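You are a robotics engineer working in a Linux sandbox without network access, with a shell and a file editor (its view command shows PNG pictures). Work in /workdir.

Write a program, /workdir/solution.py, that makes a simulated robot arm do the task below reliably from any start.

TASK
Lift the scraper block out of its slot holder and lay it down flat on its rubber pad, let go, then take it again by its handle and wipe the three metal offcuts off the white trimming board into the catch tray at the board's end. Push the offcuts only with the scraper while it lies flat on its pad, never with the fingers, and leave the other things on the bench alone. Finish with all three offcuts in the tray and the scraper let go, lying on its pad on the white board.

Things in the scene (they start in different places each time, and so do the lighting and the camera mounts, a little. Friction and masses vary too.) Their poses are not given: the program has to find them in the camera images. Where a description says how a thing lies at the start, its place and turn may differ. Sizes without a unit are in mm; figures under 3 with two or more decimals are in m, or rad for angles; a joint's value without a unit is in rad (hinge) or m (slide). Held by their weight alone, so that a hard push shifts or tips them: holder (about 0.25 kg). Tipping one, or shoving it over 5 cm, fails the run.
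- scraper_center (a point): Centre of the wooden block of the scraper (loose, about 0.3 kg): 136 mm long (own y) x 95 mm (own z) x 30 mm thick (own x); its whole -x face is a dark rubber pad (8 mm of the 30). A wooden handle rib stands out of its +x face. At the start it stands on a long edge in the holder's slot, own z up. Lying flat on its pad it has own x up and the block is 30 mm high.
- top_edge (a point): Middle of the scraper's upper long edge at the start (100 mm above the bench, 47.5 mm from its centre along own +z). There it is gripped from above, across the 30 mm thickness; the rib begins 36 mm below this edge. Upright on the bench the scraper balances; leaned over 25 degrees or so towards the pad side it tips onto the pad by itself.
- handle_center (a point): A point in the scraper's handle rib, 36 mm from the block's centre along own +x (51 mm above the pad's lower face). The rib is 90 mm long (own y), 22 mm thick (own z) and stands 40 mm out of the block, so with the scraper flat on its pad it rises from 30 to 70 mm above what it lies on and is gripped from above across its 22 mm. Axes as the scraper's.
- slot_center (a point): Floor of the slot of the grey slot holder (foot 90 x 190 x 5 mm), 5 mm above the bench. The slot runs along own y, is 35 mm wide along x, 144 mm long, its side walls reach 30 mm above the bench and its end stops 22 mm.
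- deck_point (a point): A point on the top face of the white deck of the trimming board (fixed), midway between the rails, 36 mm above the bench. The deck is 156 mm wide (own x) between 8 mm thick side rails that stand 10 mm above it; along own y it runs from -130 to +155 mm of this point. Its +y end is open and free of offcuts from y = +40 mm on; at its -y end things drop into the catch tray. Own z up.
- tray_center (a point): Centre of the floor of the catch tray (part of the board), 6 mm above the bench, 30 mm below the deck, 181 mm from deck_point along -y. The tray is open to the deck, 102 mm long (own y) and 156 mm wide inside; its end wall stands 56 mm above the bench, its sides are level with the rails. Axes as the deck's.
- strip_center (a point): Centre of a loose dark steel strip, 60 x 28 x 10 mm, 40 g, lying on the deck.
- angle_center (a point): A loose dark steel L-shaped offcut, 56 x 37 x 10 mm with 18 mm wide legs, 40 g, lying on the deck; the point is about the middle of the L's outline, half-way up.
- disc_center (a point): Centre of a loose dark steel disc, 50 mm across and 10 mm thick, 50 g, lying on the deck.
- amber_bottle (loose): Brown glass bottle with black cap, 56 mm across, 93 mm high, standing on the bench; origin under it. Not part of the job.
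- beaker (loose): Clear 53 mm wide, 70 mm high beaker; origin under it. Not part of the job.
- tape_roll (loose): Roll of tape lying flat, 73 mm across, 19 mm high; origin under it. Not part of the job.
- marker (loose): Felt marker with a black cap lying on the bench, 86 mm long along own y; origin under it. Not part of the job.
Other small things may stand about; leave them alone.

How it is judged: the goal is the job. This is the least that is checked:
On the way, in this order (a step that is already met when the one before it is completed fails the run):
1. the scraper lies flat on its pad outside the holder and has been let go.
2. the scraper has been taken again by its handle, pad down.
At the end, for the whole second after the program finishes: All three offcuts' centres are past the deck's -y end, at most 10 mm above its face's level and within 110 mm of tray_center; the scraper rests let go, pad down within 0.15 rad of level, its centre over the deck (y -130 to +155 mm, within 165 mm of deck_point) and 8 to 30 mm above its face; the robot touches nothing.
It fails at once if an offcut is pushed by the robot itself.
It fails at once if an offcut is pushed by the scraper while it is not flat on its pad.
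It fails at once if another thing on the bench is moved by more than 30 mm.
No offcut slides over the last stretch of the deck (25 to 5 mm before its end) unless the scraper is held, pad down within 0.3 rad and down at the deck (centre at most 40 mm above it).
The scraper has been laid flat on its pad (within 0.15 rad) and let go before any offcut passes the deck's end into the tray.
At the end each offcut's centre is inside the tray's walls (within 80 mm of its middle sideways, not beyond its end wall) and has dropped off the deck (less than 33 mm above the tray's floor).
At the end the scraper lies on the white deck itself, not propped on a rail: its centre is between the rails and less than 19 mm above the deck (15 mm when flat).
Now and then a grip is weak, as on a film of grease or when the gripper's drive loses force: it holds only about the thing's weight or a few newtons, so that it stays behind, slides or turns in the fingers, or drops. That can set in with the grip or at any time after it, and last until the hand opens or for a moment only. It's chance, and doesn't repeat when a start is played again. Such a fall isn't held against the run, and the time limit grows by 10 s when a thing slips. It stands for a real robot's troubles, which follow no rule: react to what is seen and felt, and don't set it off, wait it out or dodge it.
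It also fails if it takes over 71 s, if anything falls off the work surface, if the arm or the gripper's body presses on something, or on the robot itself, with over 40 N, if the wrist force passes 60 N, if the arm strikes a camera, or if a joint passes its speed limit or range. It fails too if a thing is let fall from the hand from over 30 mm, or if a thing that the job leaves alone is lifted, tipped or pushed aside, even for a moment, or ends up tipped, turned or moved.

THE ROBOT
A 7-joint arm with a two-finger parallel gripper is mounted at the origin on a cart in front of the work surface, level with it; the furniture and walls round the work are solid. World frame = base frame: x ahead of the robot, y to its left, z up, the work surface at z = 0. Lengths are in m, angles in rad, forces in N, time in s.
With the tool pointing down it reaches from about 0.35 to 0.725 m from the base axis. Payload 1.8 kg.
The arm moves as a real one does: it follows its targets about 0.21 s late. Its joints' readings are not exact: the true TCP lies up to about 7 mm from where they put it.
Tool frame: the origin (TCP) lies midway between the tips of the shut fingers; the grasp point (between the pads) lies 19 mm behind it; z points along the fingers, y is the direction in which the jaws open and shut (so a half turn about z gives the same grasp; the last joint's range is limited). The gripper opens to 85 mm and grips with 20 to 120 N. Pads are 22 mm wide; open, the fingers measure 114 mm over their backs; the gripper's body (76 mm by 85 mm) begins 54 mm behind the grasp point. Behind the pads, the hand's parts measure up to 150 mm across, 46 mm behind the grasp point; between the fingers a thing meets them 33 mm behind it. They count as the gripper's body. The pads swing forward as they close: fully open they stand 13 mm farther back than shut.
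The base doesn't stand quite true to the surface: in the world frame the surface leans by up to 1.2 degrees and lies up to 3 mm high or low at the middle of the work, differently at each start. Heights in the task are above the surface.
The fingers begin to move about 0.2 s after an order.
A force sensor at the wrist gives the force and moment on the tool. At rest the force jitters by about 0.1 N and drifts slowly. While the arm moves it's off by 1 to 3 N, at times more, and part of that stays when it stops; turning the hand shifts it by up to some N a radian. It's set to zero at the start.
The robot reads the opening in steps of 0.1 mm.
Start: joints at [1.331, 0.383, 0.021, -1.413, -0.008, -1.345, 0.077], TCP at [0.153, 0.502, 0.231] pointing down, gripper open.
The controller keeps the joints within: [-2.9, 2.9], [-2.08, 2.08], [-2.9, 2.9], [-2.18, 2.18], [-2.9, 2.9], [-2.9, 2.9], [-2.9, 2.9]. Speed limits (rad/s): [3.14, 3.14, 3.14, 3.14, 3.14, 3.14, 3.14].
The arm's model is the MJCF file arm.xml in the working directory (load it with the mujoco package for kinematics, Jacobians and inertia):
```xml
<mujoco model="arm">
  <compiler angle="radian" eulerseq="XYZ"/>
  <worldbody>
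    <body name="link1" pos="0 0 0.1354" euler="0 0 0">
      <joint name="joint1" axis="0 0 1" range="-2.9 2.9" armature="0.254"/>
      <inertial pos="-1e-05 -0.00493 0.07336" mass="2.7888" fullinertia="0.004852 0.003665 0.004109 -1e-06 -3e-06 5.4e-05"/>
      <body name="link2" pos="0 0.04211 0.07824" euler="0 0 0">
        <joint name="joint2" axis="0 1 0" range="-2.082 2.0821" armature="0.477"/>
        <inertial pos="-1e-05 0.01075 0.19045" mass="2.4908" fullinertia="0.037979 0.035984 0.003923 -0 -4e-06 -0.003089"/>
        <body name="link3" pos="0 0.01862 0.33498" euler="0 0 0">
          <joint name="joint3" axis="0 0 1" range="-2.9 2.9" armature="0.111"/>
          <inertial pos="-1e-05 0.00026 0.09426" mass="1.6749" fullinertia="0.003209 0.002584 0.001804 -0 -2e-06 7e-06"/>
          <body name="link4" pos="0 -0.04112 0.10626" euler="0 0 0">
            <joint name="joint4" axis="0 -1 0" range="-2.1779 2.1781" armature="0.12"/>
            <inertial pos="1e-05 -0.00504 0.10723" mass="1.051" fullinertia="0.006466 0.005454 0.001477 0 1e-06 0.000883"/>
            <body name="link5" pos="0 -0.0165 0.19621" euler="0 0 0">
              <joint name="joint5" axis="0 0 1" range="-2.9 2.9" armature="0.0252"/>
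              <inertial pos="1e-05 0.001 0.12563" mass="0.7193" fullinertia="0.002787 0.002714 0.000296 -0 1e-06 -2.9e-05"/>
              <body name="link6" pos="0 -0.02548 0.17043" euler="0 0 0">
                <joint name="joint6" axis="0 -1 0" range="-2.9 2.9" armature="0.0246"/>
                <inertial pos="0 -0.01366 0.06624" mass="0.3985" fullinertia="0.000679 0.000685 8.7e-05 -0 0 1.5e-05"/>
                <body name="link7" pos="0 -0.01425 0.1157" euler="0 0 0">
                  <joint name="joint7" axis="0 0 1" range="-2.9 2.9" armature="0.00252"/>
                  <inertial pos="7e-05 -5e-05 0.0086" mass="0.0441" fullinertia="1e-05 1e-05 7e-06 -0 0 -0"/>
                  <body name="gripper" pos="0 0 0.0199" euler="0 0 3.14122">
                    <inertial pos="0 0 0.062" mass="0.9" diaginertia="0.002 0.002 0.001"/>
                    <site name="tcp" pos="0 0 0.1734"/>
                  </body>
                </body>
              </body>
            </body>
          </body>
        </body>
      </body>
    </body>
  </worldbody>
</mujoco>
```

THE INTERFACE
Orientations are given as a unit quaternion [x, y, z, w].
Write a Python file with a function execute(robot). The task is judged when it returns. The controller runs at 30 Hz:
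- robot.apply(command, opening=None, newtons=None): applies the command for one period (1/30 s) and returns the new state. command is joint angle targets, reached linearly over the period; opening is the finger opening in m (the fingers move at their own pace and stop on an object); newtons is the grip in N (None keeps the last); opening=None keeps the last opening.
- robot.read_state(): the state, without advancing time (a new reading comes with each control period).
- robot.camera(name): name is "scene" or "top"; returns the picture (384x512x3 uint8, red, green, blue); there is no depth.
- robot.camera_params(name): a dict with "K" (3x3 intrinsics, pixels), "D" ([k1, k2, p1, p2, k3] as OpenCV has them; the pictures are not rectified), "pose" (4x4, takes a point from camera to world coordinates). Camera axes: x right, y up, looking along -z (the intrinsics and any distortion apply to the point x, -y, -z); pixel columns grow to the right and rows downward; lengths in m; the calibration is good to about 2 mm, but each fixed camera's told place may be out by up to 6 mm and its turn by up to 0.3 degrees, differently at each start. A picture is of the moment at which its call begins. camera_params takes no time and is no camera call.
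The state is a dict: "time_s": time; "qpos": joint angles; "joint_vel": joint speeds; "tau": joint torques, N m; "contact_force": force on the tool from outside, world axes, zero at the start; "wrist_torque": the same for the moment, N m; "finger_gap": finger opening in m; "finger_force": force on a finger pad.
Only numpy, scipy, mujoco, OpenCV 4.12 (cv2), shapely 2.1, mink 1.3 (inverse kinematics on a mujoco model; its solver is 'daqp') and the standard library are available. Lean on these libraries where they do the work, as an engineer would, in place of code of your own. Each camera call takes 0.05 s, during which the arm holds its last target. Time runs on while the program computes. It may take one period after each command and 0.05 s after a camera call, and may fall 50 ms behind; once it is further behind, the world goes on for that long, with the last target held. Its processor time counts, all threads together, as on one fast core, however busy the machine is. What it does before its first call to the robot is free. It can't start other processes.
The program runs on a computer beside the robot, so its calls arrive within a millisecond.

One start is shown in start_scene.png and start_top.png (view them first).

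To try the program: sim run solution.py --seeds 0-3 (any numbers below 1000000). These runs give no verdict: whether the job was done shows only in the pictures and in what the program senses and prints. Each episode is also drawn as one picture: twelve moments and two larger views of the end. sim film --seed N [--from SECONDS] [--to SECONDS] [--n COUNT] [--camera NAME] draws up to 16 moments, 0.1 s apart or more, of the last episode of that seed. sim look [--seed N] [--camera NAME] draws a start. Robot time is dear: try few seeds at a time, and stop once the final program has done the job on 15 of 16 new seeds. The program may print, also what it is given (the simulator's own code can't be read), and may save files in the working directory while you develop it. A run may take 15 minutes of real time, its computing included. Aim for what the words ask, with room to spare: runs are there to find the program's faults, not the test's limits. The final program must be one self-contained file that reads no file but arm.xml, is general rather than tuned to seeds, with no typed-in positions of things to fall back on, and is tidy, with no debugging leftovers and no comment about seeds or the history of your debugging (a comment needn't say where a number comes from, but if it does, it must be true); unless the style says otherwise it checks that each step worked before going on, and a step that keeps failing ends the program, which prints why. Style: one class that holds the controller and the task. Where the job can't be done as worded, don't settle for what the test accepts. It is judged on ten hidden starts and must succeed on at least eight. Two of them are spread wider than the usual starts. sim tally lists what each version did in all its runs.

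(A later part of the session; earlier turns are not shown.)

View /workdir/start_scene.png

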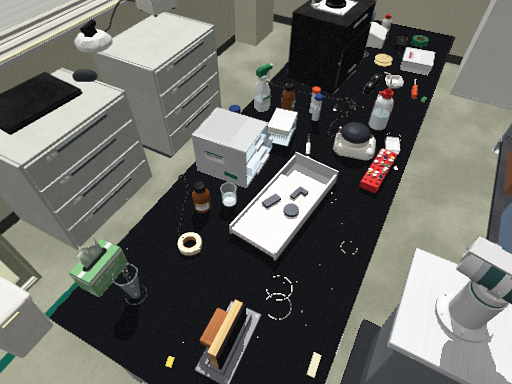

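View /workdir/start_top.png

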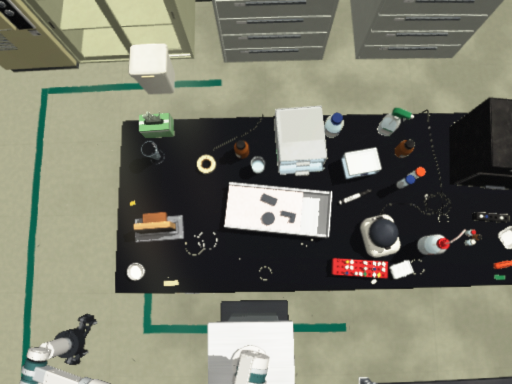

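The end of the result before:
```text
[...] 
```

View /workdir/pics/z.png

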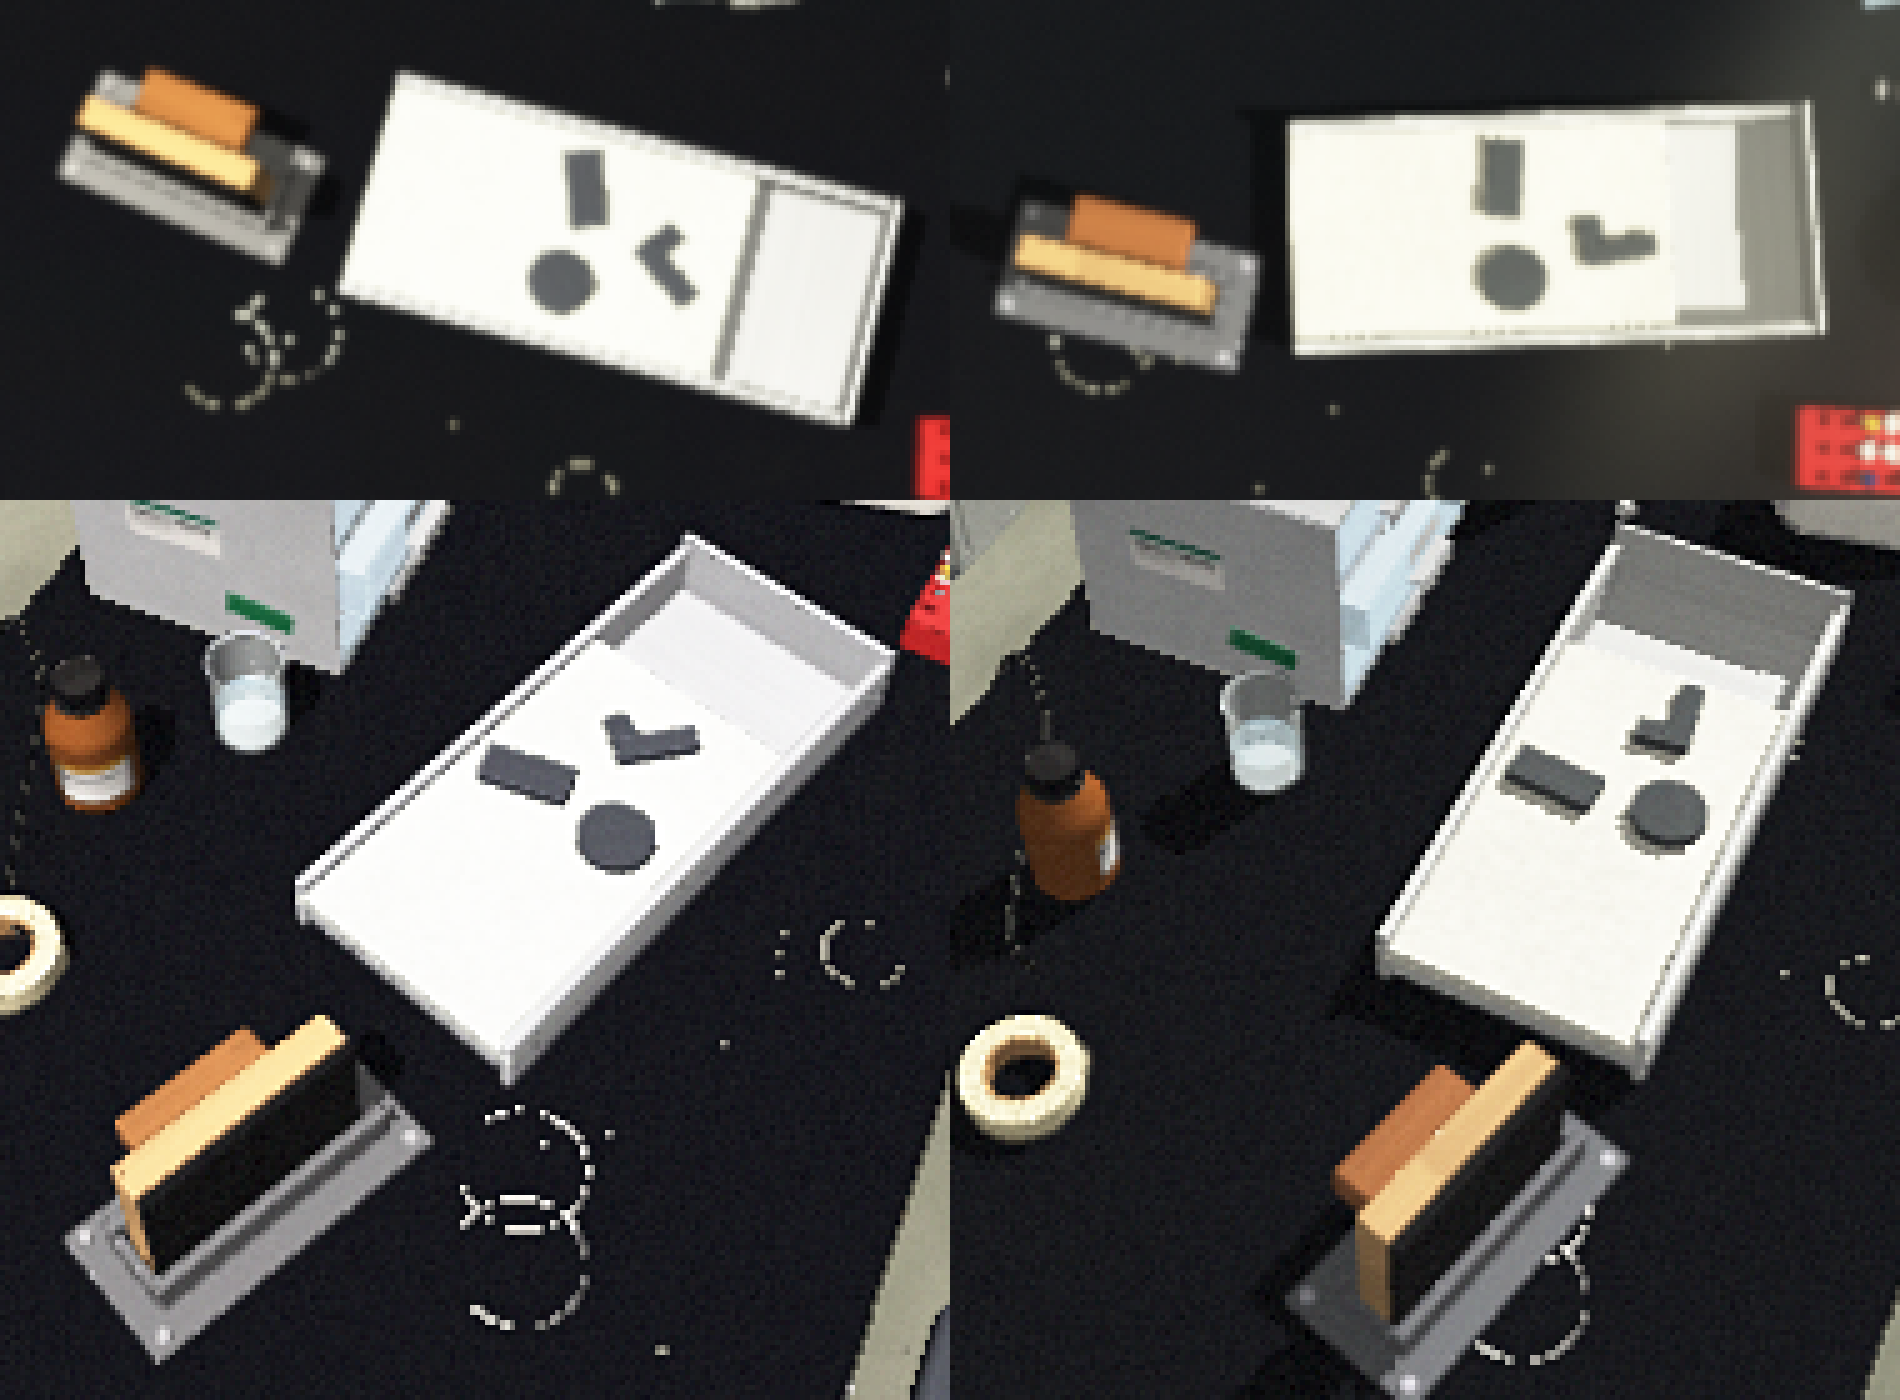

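```bash
cd /workdir; cat > m.py <<'E'
import pickle,cv2,numpy as np
T=[];S=[]
for i in range(24):
    d=pickle.load(open(f"data/s{i}.pkl","rb"))
    for c,L,sl in (("top",T,np.s_[130:300,90:260]),("scene",S,np.s_[214:384,130:300])):
        im=d[c]; h=cv2.cvtColor(im,cv2.COLOR_RGB2HSV).astype(int)
        m=(h[...,0]>=8)&(h[...,0]<=27)&(h[...,1]>75)&(h[...,2]>70)
        o=(im*0.4).astype(np.uint8); o[m]=cv2.applyColorMap(np.clip((h[...,0]-8)*13,0,255).astype(np.uint8),cv2.COLORMAP_JET)[m][:,::-1]
        L.append(o[sl])
L=T+S
M=np.vstack([np.hstack(L[r*8:r*8+8]) for r in range(6)])
cv2.imwrite("pics/z.png",cv2.resize(M[:,:,::-1],None,fx=1.45,fy=1.45,interpolation=cv2.INTER_NEAREST))
E
python m.py; python -c "
import mink,inspect
print(inspect.signature(mink.solve_ik));print(inspect.signature(mink.FrameTask.__init__));print(inspect.signature(mink.ConfigurationLimit.__init__));print(inspect.signature(mink.PostureTask.__init__))
import mujoco,numpy as np
m=mujoco.MjModel.from_xml_path('arm.xml');d=mujoco.MjData(m);d.qpos[:]=[1.331, 0.383, 0.021, -1.413, -0.008, -1.345, 0.077];mujoco.mj_kinematics(m,d);print(d.site_xpos,d.site_xmat.reshape(3,3).round(2),d.xpos.round(3))"
```

View /workdir/pics/z.png

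```text
(configuration: mink.configuration.Configuration, tasks: Sequence[mink.tasks.task.BaseTask], dt: float, solver: str, damping: float = 1e-12, safety_break: bool = False, limits: Optional[Sequence[mink.limits.limit.Limit]] = None, constraints: Optional[Sequence[mink.tasks.task.Task]] = None, **kwargs) -> numpy.ndarray
(self, frame_name: 'str | int', frame_type: 'str', position_cost: 'npt.ArrayLike', orientation_cost: 'npt.ArrayLike', gain: 'float' = 1.0, lm_damping: 'float' = 0.0)
(self, model: mujoco._structs.MjModel, gain: float = 0.95, min_distance_from_limits: float = 0.0)
(self, model: 'mujoco.MjModel', cost: 'npt.ArrayLike', gain: 'float' = 1.0, lm_damping: 'float' = 0.0)
[[0.15268839 0.50249076 0.23161443]] [[ 0.29  0.96  0.  ]
 [ 0.96 -0.29  0.  ]
 [ 0.   -0.   -1.  ]] [[ 0.     0.     0.   ]
 [ 0.     0.     0.135]
 [-0.041  0.01   0.214]
 [-0.029  0.136  0.524]
 [ 0.02   0.166  0.623]
 [ 0.078  0.349  0.579]
 [ 0.139  0.505  0.541]
 [ 0.153  0.502  0.425]
 [ 0.153  0.502  0.405]]
```

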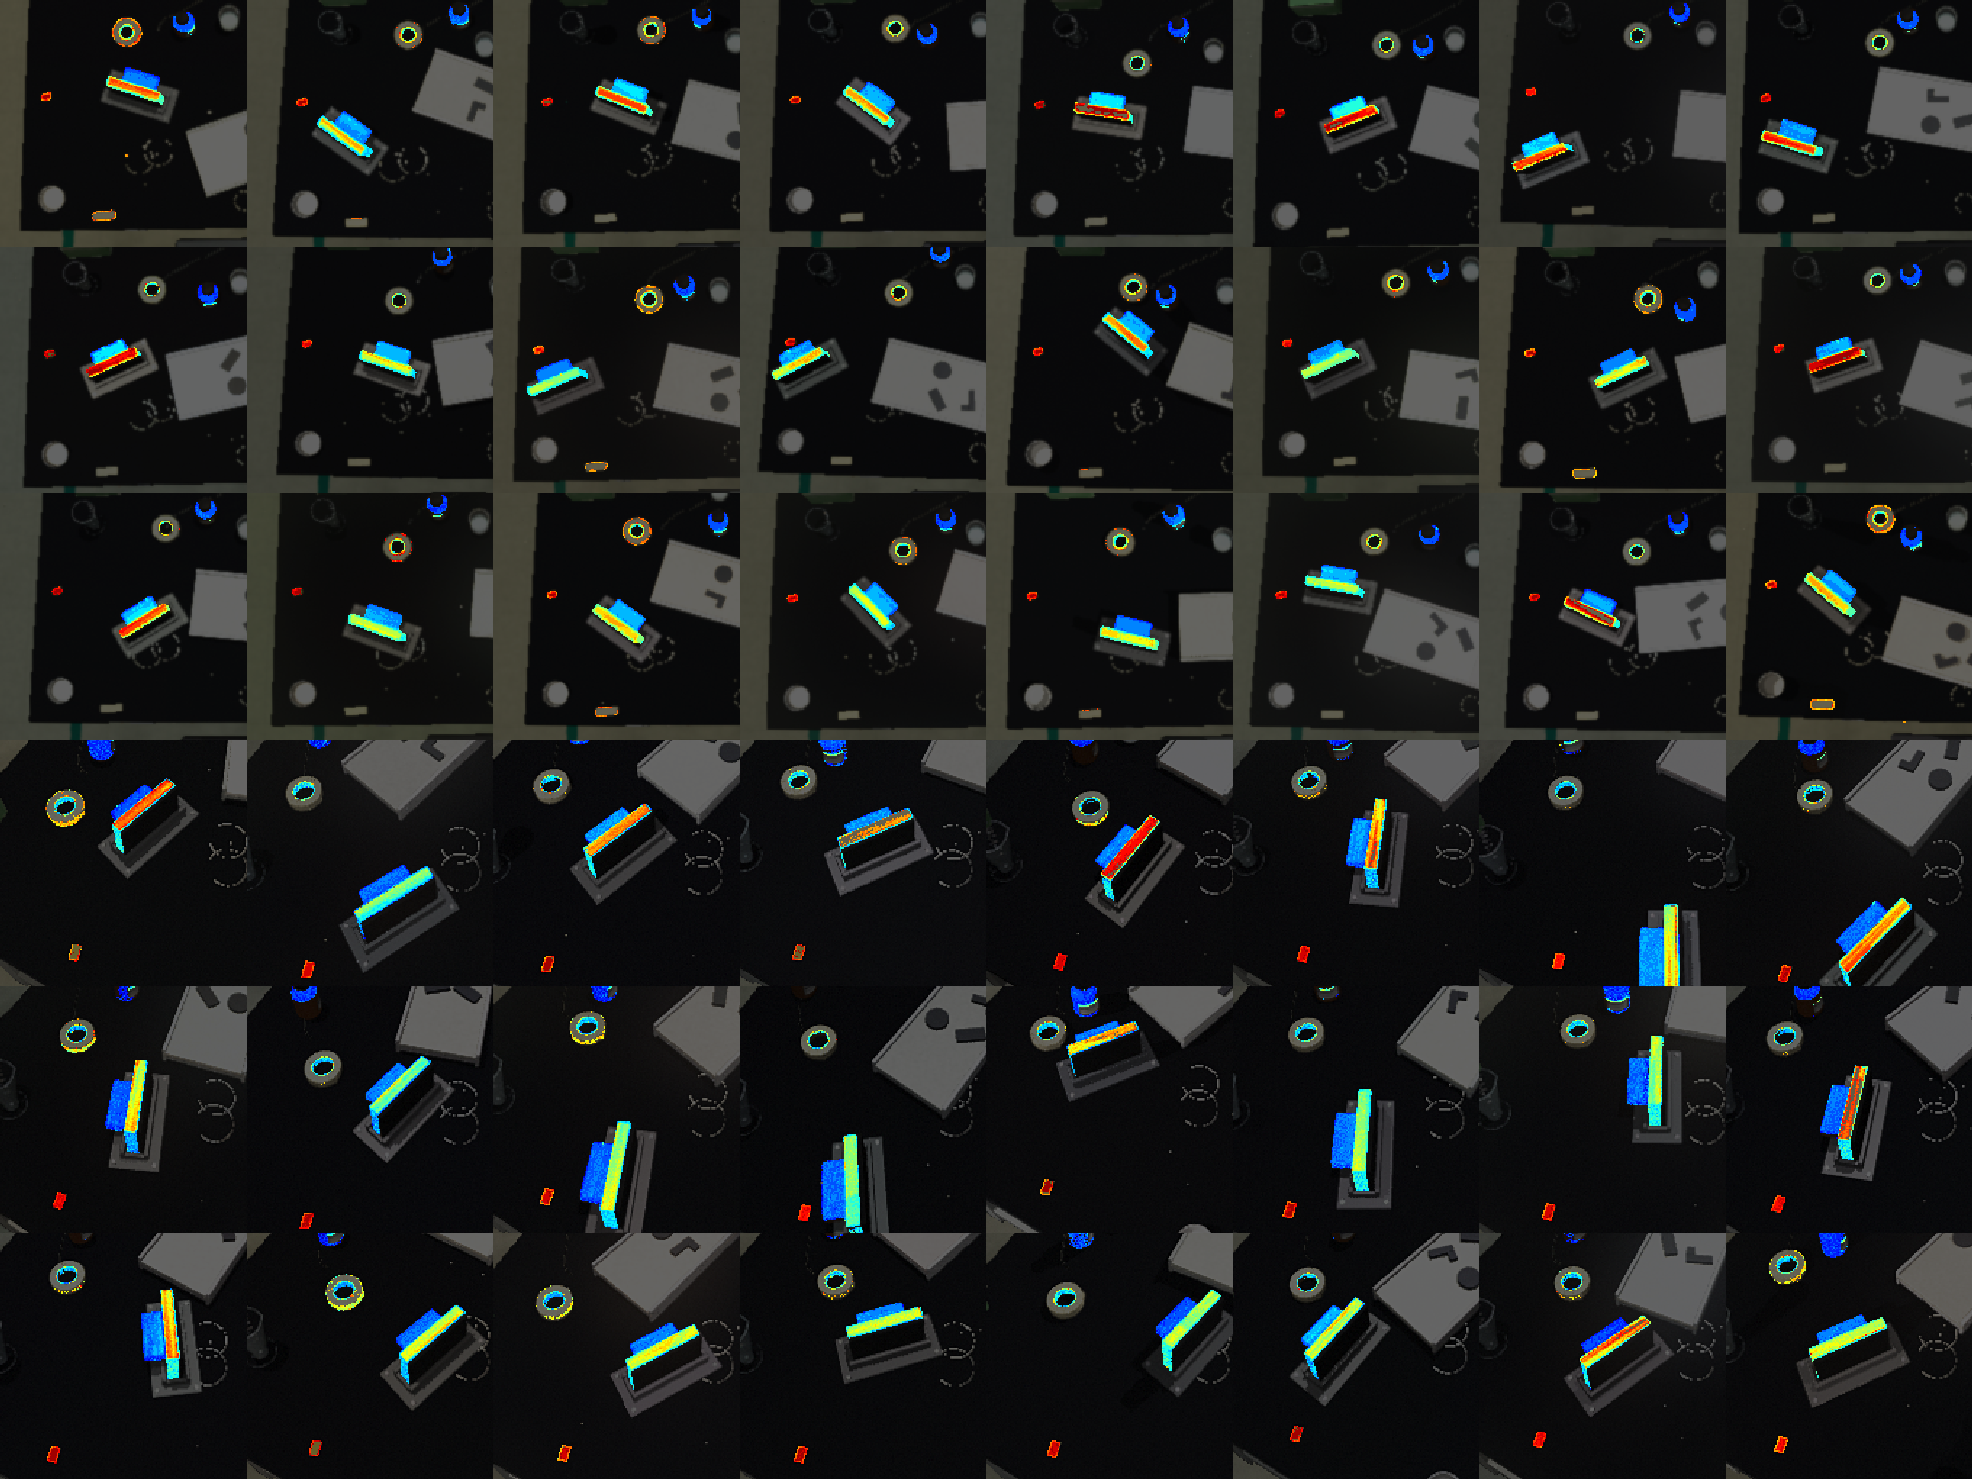

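```bash
cd /workdir; cat > head.py <<'E'
"""Lay a scraper on its pad, take it by the handle and wipe three offcuts into a tray.

Poses are 4x4 matrices in the world frame; lengths are in m, angles in rad, forces in N.
"""
import itertools

import cv2
import mink
import mujoco
import numpy as np
from scipy.ndimage import map_coordinates
from scipy.optimize import least_squares
from scipy.spatial.transform import Rotation

CAMERAS = ("scene", "top")
X, Y, Z = np.eye(3)

# Models are lists of boxes: (low corner, high corner, shows bright in the filtered picture).
# The scraper is given about scraper_center, the board about deck_point.
SCRAPER = [((-0.015, -0.068, -0.0475), (-0.007, 0.068, 0.0475), False),
           ((-0.007, -0.068, -0.0475), (0.015, 0.068, 0.0475), True),
           ((0.015, -0.045, -0.011), (0.055, 0.045, 0.011), True)]
BOARD = [((-0.078, -0.130, -0.016), (0.078, 0.155, 0.0), True),
         ((-0.086, -0.238, -0.036), (-0.078, 0.155, 0.010), True),
         ((0.078, -0.238, -0.036), (0.086, 0.155, 0.010), True),
         ((-0.086, -0.238, -0.036), (0.086, -0.232, 0.020), True),
         ((-0.078, -0.232, -0.036), (0.078, -0.130, -0.030), True)]
HALF_THICK, HALF_LONG, HALF_WIDE = 0.015, 0.068, 0.0475
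RIB_THICK = 0.022
DECK_HEIGHT, DECK_HALF_WIDE, DECK_OPEN_END, DECK_DROP_END, TRAY_END = 0.036, 0.078, 0.155, -0.130, -0.232
SLOT_FLOOR = 0.005
E
cat > vis.py <<'E'

    # ------------------------------------------------------------------ geometry

    @staticmethod
    def pose(position=(0, 0, 0), turn=(0, 0, 0)):
        """A pose from a position and a rotation vector or matrix."""
        result = np.eye(4)
        result[:3, :3] = turn if np.ndim(turn) == 2 else cv2.Rodrigues(np.asarray(turn, float))[0]
        result[:3, 3] = position
        return result

    @staticmethod
    def carry_points(pose, points):
        return np.asarray(points) @ pose[:3, :3].T + pose[:3, 3]

    def nudged(self, pose, step):
        """The pose shifted by step[:3] and turned about its own origin by step[3:], in world axes."""
        return self.pose(pose[:3, 3] + step[:3], cv2.Rodrigues(np.asarray(step[3:], float))[0] @ pose[:3, :3])

    @staticmethod
    def corners(box):
        return np.array(list(itertools.product(*zip(box[0], box[1]))))

    # ------------------------------------------------------------------ cameras

    def read_camera_params(self):
        """Keep each camera's intrinsics and its pose with OpenCV's axes."""
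        for name in CAMERAS:
            params = self.robot.camera_params(name)
            self.K[name], self.D[name] = np.array(params["K"]), np.array(params["D"])
            self.view[name] = np.array(params["pose"]) @ np.diag([1.0, -1.0, -1.0, 1.0])

    def snap(self):
        """Rectified pictures from both cameras."""
        raw = {name: self.robot.camera(name) for name in CAMERAS}
        return {name: cv2.undistort(raw[name], self.K[name], self.D[name]) for name in CAMERAS}

    def project(self, name, points, view=None):
        view = self.view[name] if view is None else view
        pixels = (points - view[:3, 3]) @ view[:3, :3] @ self.K[name].T
        return pixels[..., :2] / pixels[..., 2:]

    def rays(self, name, pixels):
        homogeneous = np.concatenate([pixels, np.ones_like(pixels[..., :1])], -1)
        directions = homogeneous @ np.linalg.inv(self.K[name]).T @ self.view[name][:3, :3].T
        return directions / np.linalg.norm(directions, axis=-1, keepdims=True)

    def point_at_height(self, name, pixel, height):
        eye, ray = self.view[name][:3, 3], self.rays(name, np.asarray(pixel, float))
        return eye + ray * (height - eye[2]) / ray[2]

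    def plan_view(self, name, picture, frame, xs, ys):
        """The picture resampled on a grid in the frame's x-y plane; rows follow xs."""
        grid = np.stack([*np.meshgrid(xs, ys, indexing="ij"), np.zeros((len(xs), len(ys)))], -1)
        pixels = self.project(name, self.carry_points(frame, grid)).astype(np.float32)
        return cv2.remap(picture, pixels, None, cv2.INTER_LINEAR)

    @staticmethod
    def woodiness(picture):
        """How much each pixel looks like the scraper's wood, from 0 to 1."""
        red, green, blue = cv2.split(picture.astype(np.float32))
        chroma = red - blue
        orange = (green - blue > 0.15 * chroma) & (green < red + 6)
        return np.clip((chroma - 0.08 * red - 3) / 55, 0, 1) * orange

    @staticmethod
    def whiteness(picture):
        return np.clip(picture.min(axis=2).astype(np.float32) / 170, 0, 1)

    # ------------------------------------------------------------------ fitting box models to pictures

    def cast(self, name, model, pose, pixels):
        """For each pixel: whether it sees a bright box of the model, and the distance to the model."""
        eye = (self.view[name][:3, 3] - pose[:3, 3]) @ pose[:3, :3]
        rays = (self.rays(name, pixels) @ pose[:3, :3])[:, None] + 1e-12
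        low, high, bright = (np.array(part) for part in zip(*model))
        a, b = (low - eye) / rays, (high - eye) / rays
        enter, leave = np.minimum(a, b).max(2), np.maximum(a, b).min(2)
        enter[enter > leave] = np.inf
        distance = enter.min(1)
        return bright[enter.argmin(1)] & np.isfinite(distance), distance

    def outline(self, name, model, pose):
        """Points (model frame) on the visible outline of the bright boxes, their pixels and outward normals."""
        points, tangents = [], []
        for box in (box for box in model if box[2]):
            for a, b in itertools.combinations(self.corners(box), 2):
                if np.count_nonzero(a - b) == 1:
                    length = np.abs(b - a).sum()
                    along = np.arange(0.005, length - 0.004, max(0.004, length / 40))
                    points.append(a + along[:, None] * (b - a) / length)
                    tangents.append(np.tile((b - a) / length, (len(along), 1)))
        points, tangents = np.vstack(points), np.vstack(tangents)
        world = self.carry_points(pose, points)
        pixels = self.project(name, world)
        along = self.project(name, self.carry_points(pose, points + 1e-3 * tangents)) - pixels
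        normals = along[:, ::-1] * [1, -1] / (np.linalg.norm(along, axis=1, keepdims=True) + 1e-9)
        normals[self.cast(name, model, pose, pixels + 0.05 * normals)[0]] *= -1
        keep, distance = self.cast(name, model, pose, pixels - 0.05 * normals)
        keep &= distance > np.linalg.norm(world - self.view[name][:3, 3], axis=1) - 0.003
        keep &= self.cast(name, model, pose, pixels - 1.5 * normals)[0]
        for offset in (0.05, 2.0):
            keep &= ~self.cast(name, model, pose, pixels + offset * normals)[0]
        return points[keep], pixels[keep], normals[keep]

    def match_edges(self, name, image, model, pose, reach):
        """Pair outline points with the nearest bright-to-dark edge within `reach` pixels."""
        points, pixels, normals = self.outline(name, model, pose)
        offsets = np.arange(-reach - 1, reach + 1.1, 0.25)
        lines = pixels[:, None] + offsets[:, None] * normals[:, None]
        profile = map_coordinates(image, [lines[..., 1], lines[..., 0]], order=1, cval=np.nan)
        fall = np.clip(profile[:, :-4] - profile[:, 4:], 0, None)
        offsets = offsets[2:-2]
        whole = ~np.isnan(fall).any(1)
        fall = np.nan_to_num(fall)
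        peak = offsets[(fall * np.exp(-0.5 * (offsets / reach) ** 2)).argmax(1)]
        weights = fall * (np.abs(offsets - peak[:, None]) < 1.3)
        found = whole & (weights.max(1) > 0.15)
        shift = (weights[found] @ offsets) / weights[found].sum(1)
        return points[found], pixels[found] + shift[:, None] * normals[found], normals[found], whole.sum()

    def fit(self, images, model, guess, spread, reaches, calibrate=False):
        """Fit the model's outline to both pictures.

        `spread` is the uncertainty of the guess. With `calibrate` the camera poses are adjusted too.
        Returns the pose, the camera poses and the share of the outline that lies on an edge.
        """
        sigma = np.r_[spread, 0.5, 0.5, np.tile([0.003] * 3 + [0.002] * 3, 2 * calibrate)]

        def unpack(x):
            step = x * sigma
            views = {name: self.nudged(self.view[name], step[8 + 6 * i:14 + 6 * i]) if calibrate
                     else self.view[name] for i, name in enumerate(CAMERAS)}
            return self.nudged(guess, step[:6]), views, step[6:8]

        def misfit(x):
            pose, views, blooms = unpack(x)
            return np.concatenate([
                ((self.project(name, self.carry_points(pose, points), views[name]) - edges) * normals).sum(1) + bloom
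                for name, (points, edges, normals, _), bloom in zip(CAMERAS, matches, blooms)])

        x = np.zeros(len(sigma))
        for reach in reaches:
            matches = [self.match_edges(name, images[name], model, unpack(x)[0], reach) for name in CAMERAS]
            for _ in range(2):
                weights = 0.7 / np.sqrt(1 + (misfit(x) / (0.25 * reach)) ** 2) ** 2
                x = least_squares(lambda x: np.r_[weights * misfit(x), x], x, method="lm", ftol=1e-3).x
        share = np.sum(np.abs(misfit(x)) < 0.8) / max(1, sum(match[3] for match in matches))
        return *unpack(x)[:2], share

    # ------------------------------------------------------------------ finding things

    def find_board(self, pictures):
        """Find the board as a white rectangle of its size, and make the two cameras agree on it."""
        images = {name: self.whiteness(pictures[name]) for name in CAMERAS}
        cell = 0.004
        grid = np.arange(-0.8, 0.8, cell)
        corners = np.vstack([self.corners(box) for box in BOARD])
        size = np.round(np.ptp(corners, axis=0)[1::-1] / cell).astype(int)
        middle = (corners.min(0) + corners.max(0)) / 2 * [1, 1, 0]
        best = -np.inf, None
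        for yaw in np.radians(np.arange(0, 180, 4)):
            frame = self.pose((0, 0, corners[:, 2].max() + DECK_HEIGHT - 0.010), yaw * Z)
            plan = self.plan_view("top", images["top"], frame, grid, grid)
            inside, outside = (cv2.boxFilter(plan, -1, size + rim, normalize=False) for rim in (0, 10))
            score = inside / size.prod() - (outside - inside) / ((size + 10).prod() - size.prod())
            row, column = np.unravel_index(score.argmax(), score.shape)
            if score[row, column] > best[0]:
                best = score[row, column], frame @ self.pose((grid[row], grid[column], -0.010))
        spread = [0.02, 0.02, 0.002, 0.010, 0.010, 0.1]
        guesses = [best[1] @ self.pose(turn=yaw * Z) @ self.pose(-middle) for yaw in (0, np.pi)]
        fits = [self.fit(images, BOARD, guess, spread, (6, 4, 2.5), calibrate=True) for guess in guesses]
        self.dbg = [best[0]] + [f[2] for f in fits]
        self.board, self.view, share = max(fits, key=lambda fit: fit[2])
        if share < 0.5:
            raise RuntimeError("the trimming board was not found")

    def silhouette(self, name, pose, shape):
        """Mask of the scraper's wood as the camera would see it."""
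        eye = (self.view[name][:3, 3] - pose[:3, 3]) @ pose[:3, 0]
        mask = np.zeros(shape, np.uint8)
        hulls = self.project(name, self.carry_points(pose, self.scraper_corners))
        for i in (0, 1, 2) if eye > SCRAPER[0][1][0] else (2, 1, 0):
            hull = cv2.convexHull(np.round(hulls[i] * 16).astype(np.int32))
            cv2.fillConvexPoly(mask, hull, int(SCRAPER[i][2]), shift=4)
        return mask

    def overlap(self, masks, pose):
        """Intersection over union of the scraper's silhouettes and the masks."""
        both = either = 0
        for name, mask in masks.items():
            drawn = self.silhouette(name, pose, mask.shape)
            both += cv2.countNonZero(drawn & mask)
            either += cv2.countNonZero(drawn | mask)
        return both / max(either, 1)

    def find_scraper(self, pictures, rests):
        """Search the wood-coloured blobs within reach for the scraper lying in one of the given ways.

        A rest is the scraper's direction that points up and its centre's height above the bench.
        """
        images = {name: self.woodiness(pictures[name]) for name in CAMERAS}
        blobs = {name: cv2.connectedComponentsWithStats((images[name] > 0.5).astype(np.uint8)) for name in CAMERAS}
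        _, labels, stats, centroids = blobs["top"]
        results = []
        for blob in np.flatnonzero((stats[:, 4] > 120) & (stats[:, 4] < 2000)):
            spot = self.point_at_height("top", centroids[blob], 0.06)
            if not (spot[0] > 0.2 and np.hypot(*spot[:2]) < 0.85):
                continue
            masks = {}
            for name in CAMERAS:
                near = cv2.circle(np.zeros(labels.shape, np.uint8), np.int32(self.project(name, spot)), 36, 1, -1)
                masks[name] = near & (images[name] > 0.5)
            bench = (self.board[:3, 3] - spot) @ self.board[:3, 2] + spot[2] - DECK_HEIGHT
            guesses = []
            for (up, height), yaw in itertools.product(rests, np.radians(np.arange(0, 360, 15))):
                turn = self.board[:3, :3] @ (Rotation.from_rotvec(yaw * Z) * Rotation.align_vectors(Z, up)[0]).as_matrix()
                guess = self.pose(self.point_at_height("top", centroids[blob], bench + height), turn)
                moments = cv2.moments(self.silhouette("top", guess, labels.shape))
                if moments["m00"]:
                    drawn = np.array([moments["m10"], moments["m01"]]) / moments["m00"]
                    guess[:3, 3] = self.point_at_height("top", 2 * centroids[blob] - drawn, bench + height)
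                    guesses.append((self.overlap(masks, guess), guess))
            guesses.sort(key=lambda guess: -guess[0])
            results += [(score, guess, masks) for score, guess in guesses[:3]]
        results.sort(key=lambda result: -result[0])
        spread = [0.02, 0.02, 0.003, 0.02, 0.02, 0.3] if len(rests) == 1 else [0.02, 0.02, 0.015, 0.2, 0.2, 0.3]
        fits = []
        for _, guess, masks in results[:3]:
            pose, _, share = self.fit(images, SCRAPER, guess, spread, (5, 4, 2.5))
            fits.append((share * self.overlap(masks, pose), pose))
        self.dbg = [r[0] for r in results[:4]] + [f[0] for f in fits]
        score, pose = max(fits, key=lambda fit: fit[0], default=(0, None))
        return pose if score > 0.3 else None
E
cat > tv.py <<'E'
import pickle,time,sys
src=open("head.py").read()+"class T:\n"+open("vis.py").read()
exec(src)
class Rb:
    def __init__(s,d): s.d=d
    def camera(s,n): return s.d[n]
    def camera_params(s,n): return s.d[n+"_p"]
def draw(t,name,im,items,c,r=45,k=4):
    p=np.int32(t.project(name,c))-r
    o=cv2.warpAffine(im,np.float32([[k,0,-p[0]*k],[0,k,-p[1]*k]]),(2*r*k,2*r*k))
    for m,pose in items:
        for px in t.outline(name,m,pose)[1]: cv2.circle(o,np.int32(np.round((px-p)*k)),1,(255,0,255),-1)
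    return o
if __name__=="__main__":
  L=[]
  for i in range(24):
    t=T();t.robot=Rb(pickle.load(open(f"data/s{i}.pkl","rb")));t.K={};t.D={};t.view={};t.scraper_corners=np.array([t.corners(b) for b in SCRAPER])
    t.read_camera_params();v0=dict(t.view);P=t.snap();t0=time.process_time();t.find_board(P);t1=time.process_time();b=t.dbg
    S=t.find_scraper(P,[(Z,0.0525)]);t2=time.process_time()
    e=lambda T:np.degrees(Rotation.from_matrix(T[:3,:3]).as_euler("xyz")).round(1)
    print(i,np.round(b,2),t.board[:3,3].round(4),e(t.board),[((t.view[n]-v0[n])[:3,3]*1e3).round() for n in CAMERAS],"|",np.round(t.dbg,2),S[:3,3].round(3),e(S),(np.linalg.inv(t.board)@S)[2,3].round(4),round(t1-t0,2),round(t2-t1,2))
    if i in(0,3,6,12,20,23):
        L.append(np.vstack([draw(t,n,P[n],[(BOARD,t.board)],t.board[:3,3]-.04*t.board[:3,1],60,4) for n in CAMERAS]+[np.hstack([draw(t,n,P[n],[(SCRAPER,S)],S[:3,3],30,4) for n in CAMERAS])]))
  cv2.imwrite("pics/z.png",np.hstack(L[:4])[:,:,::-1])
E
python tv.py
```

View /workdir/pics/z.png

```text
0 [0.69 0.97 0.78] [ 0.4733 -0.0806  0.0363] [ 0.   0.1 18. ] [array([-2.,  0., -1.]), array([ 2., -0., -0.])] | [0.74 0.65 0.48 0.35 0.79 0.79 0.72] [0.606 0.217 0.056] [ -0.2   0.5 -18.6] 0.0197 0.55 0.1
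1 [0.7  0.82 0.99] [ 0.6141 -0.0171  0.0365] [  0.1   0.1 -19.7] [array([3., 0., 0.]), array([-3., -0., -1.])] | [0.9  0.64 0.62 0.35 0.92 0.91 0.9 ] [0.508 0.326 0.057] [  0.4  -0.3 -34.3] 0.0196 0.58 0.08
2 [0.73 0.64 0.98] [ 0.5279 -0.0475  0.0352] [  0.3   0.1 -16.6] [array([ 2., -2.,  3.]), array([-2.,  2., -1.])] | [0.77 0.69 0.51 0.67 0.58 0.46] [0.589 0.242 0.056] [  0.5  -0.  -22.9] 0.0189 0.57 0.08
3 [0.72 0.97 0.73] [ 0.5119 -0.1111  0.0356] [-0.6 -0.2  3.3] [array([-1., -3.,  1.]), array([ 1.,  3., -1.])] | [0.81 0.67 0.55 0.26 0.79 0.76 0.83] [0.576 0.246 0.053] [ -0.2  -0.9 -38.1] 0.0205 0.59 0.08
4 [0.72 0.68 0.86] [ 0.541  -0.1038  0.036 ] [ 0.7  0.1 -8.7] [array([-2.,  2.,  0.]), array([ 2., -2., -0.])] | [0.84 0.58 0.56 0.76 0.76 0.75] [0.574 0.268 0.052] [ 0.7 -0.3 -9.5] 0.0115 0.59 0.08
5 [0.72 0.65 0.96] [ 0.537  -0.0609  0.037 ] [ -0.9   0.1 -16.9] [array([-2.,  1., -2.]), array([ 1., -1., -0.])] | [0.74 0.74 0.57 0.28 0.83 0.82 0.15] [0.571 0.25  0.05 ] [-0.4  0.6 20.5] 0.0172 0.57 0.08
6 [0.6  0.62 0.91] [ 0.5211 -0.0978  0.0365] [-0.6  0.  -4.9] [array([-1., -1., -0.]), array([ 1.,  1., -1.])] | [0.9  0.69 0.68 0.77 0.78 0.83] [0.43  0.394 0.049] [-0.3  0.1 24.4] 0.0175 0.55 0.07
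7 [0.71 0.66 0.86] [0.5668 0.0162 0.0359] [  0.6  -0.1 -11.2] [array([1., 1., 1.]), array([-1., -1., -1.])] | [0.77 0.72 0.52 0.85 0.85 0.43] [0.479 0.367 0.056] [  0.7  -0.8 -17.2] 0.0169 0.57 0.07
8 [0.69 0.98 0.67] [ 0.5419 -0.0266  0.0366] [-0.3  0.  11.6] [array([-1., -1., -1.]), array([ 1.,  1., -1.])] | [0.84 0.63 0.56 0.34 0.83 0.83 0.8 ] [0.568 0.271 0.054] [-0.4 -0.2 23.4] 0.0184 0.58 0.08
9 [0.71 0.95 0.72] [ 0.5651 -0.0541  0.036 ] [ 0.4  0.1 11.3] [array([2., 1., 1.]), array([-2., -1., -1.])] | [0.79 0.57 0.55 0.7  0.72 0.6 ] [0.546 0.227 0.048] [ -0.   -0.1 -17. ] 0.0103 0.58 0.07
10 [0.61 0.64 0.99] [ 0.4941 -0.0229  0.0365] [ -0.4   0.2 -14.4] [array([ 0., -0., -0.]), array([ 0.,  0., -1.])] | [0.74 0.69 0.56 0.31 0.78 0.76 0.12] [0.512 0.388 0.055] [-0.1  0.3 21.6] 0.0207 0.59 0.08
11 [0.73 0.67 0.81] [0.5026 0.0526 0.0364] [ -0.   -0.1 -13. ] [array([-0.,  2., -0.]), array([ 0., -2., -1.])] | [0.8  0.63 0.58 0.75 0.76 0.13] [0.536 0.403 0.052] [-0.  -0.6 29.9] 0.0158 0.59 0.07
12 [0.74 0.71 0.99] [ 0.5479 -0.0627  0.0363] [ -0.5  -0.  -18.9] [array([-1., -1., -0.]), array([ 1.,  1., -1.])] | [0.59 0.51 0.4  0.21 0.62 0.62 0.61] [0.633 0.214 0.051] [ -0.4  -0.5 -38.3] 0.0172 0.59 0.08
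13 [0.59 0.67 0.93] [ 0.4703 -0.0129  0.0364] [-0.5  0.1 -9.6] [array([ 2.,  0., -0.]), array([-2., -0., -1.])] | [0.79 0.67 0.56 0.18 0.86 0.85 0.17] [0.54  0.323 0.054] [-0.2  0.1 24.7] 0.0199 0.6 0.08
14 [0.68 0.97 0.71] [ 0.546  -0.0923  0.0363] [-0.6 -0.1 14.6] [array([-0., -1.,  0.]), array([ 0.,  1., -1.])] | [0.79 0.65 0.56 0.26 0.78 0.78 0.14] [0.54  0.202 0.051] [-0.7 -0.6 25.7] 0.017 0.6 0.08
15 [0.58 0.68 0.94] [ 0.4896 -0.0395  0.0357] [  0.4   0.  -18.4] [array([ 1., -0.,  1.]), array([-1.,  0., -0.])] | [0.72 0.69 0.53 0.73 0.73 0.07] [0.557 0.286 0.059] [ 0.5 -0.4 19. ] 0.0204 0.58 0.07
16 [0.67 0.75 0.95] [ 0.5574 -0.0711  0.0357] [ 0.5 -0.1 -5.9] [array([-1., -1.,  2.]), array([ 1.,  1., -1.])] | [0.76 0.7  0.6  0.55 0.61 0.17] [0.516 0.203 0.051] [ 0.3 -1.3 32.8] 0.0134 0.57 0.07
17 [0.6  0.7  0.91] [ 0.5545 -0.1546  0.0362] [-0.1 -0.  -5.4] [array([-3., -1., -0.]), array([ 3.,  1., -0.])] | [0.78 0.61 0.58 0.19 0.75 0.76 0.69] [0.499 0.234 0.057] [  0.   -0.3 -20.8] 0.021 0.59 0.08
18 [0.72 0.78 1.  ] [0.6222 0.0137 0.0364] [  0.3  -0.2 -16.9] [array([1., 1., 0.]), array([-1., -1., -1.])] | [0.84 0.69 0.55 0.2  0.89 0.9  0.88] [0.515 0.264 0.053] [  0.6  -0.9 -35.6] 0.0157 0.58 0.08
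19 [0.66 0.69 0.98] [ 0.5985 -0.1023  0.0364] [ -0.1   0.  -17.7] [array([ 2.,  1., -0.]), array([-2., -1., -1.])] | [0.87 0.62 0.59 0.15 0.89 0.88 0.88] [0.567 0.237 0.056] [  0.4  -0.4 -45.9] 0.0198 0.57 0.08
20 [0.61 0.99 0.65] [ 0.515  -0.0952  0.0365] [-1.2 -0.1  0.7] [array([ 0., -1., -0.]), array([-0.,  1., -1.])] | [0.84 0.6  0.58 0.38 0.9  0.9  0.9 ] [0.48  0.187 0.051] [ -1.2  -0.8 -14.9] 0.0203 0.57 0.08
21 [0.57 0.81 0.92] [0.5049 0.0503 0.0372] [ -0.3   0.2 -16.3] [array([ 1.,  2., -2.]), array([-1., -2., -1.])] | [0.73 0.71 0.49 0.81 0.81 0.81] [0.625 0.304 0.051] [ -0.4   0.1 -10.2] 0.016 0.58 0.07
22 [0.67 0.96 0.68] [0.56   0.0169 0.0356] [0.2 0.1 6. ] [array([ 1., -1.,  2.]), array([-1.,  1., -1.])] | [0.81 0.6  0.57 0.76 0.76 0.78] [0.553 0.288 0.048] [ -0.1   0.2 -22.8] 0.0118 0.59 0.07
23 [0.71 0.63 0.97] [ 0.4578 -0.0262  0.0361] [ -0.7  -0.1 -15.7] [array([ 1., -2.,  0.]), array([-1.,  1., -1.])] | [0.77 0.76 0.52 0.3  0.86 0.8  0.82] [0.574 0.288 0.048] [ -0.4  -0.8 -37.4] 0.0162 0.57 0.09
```

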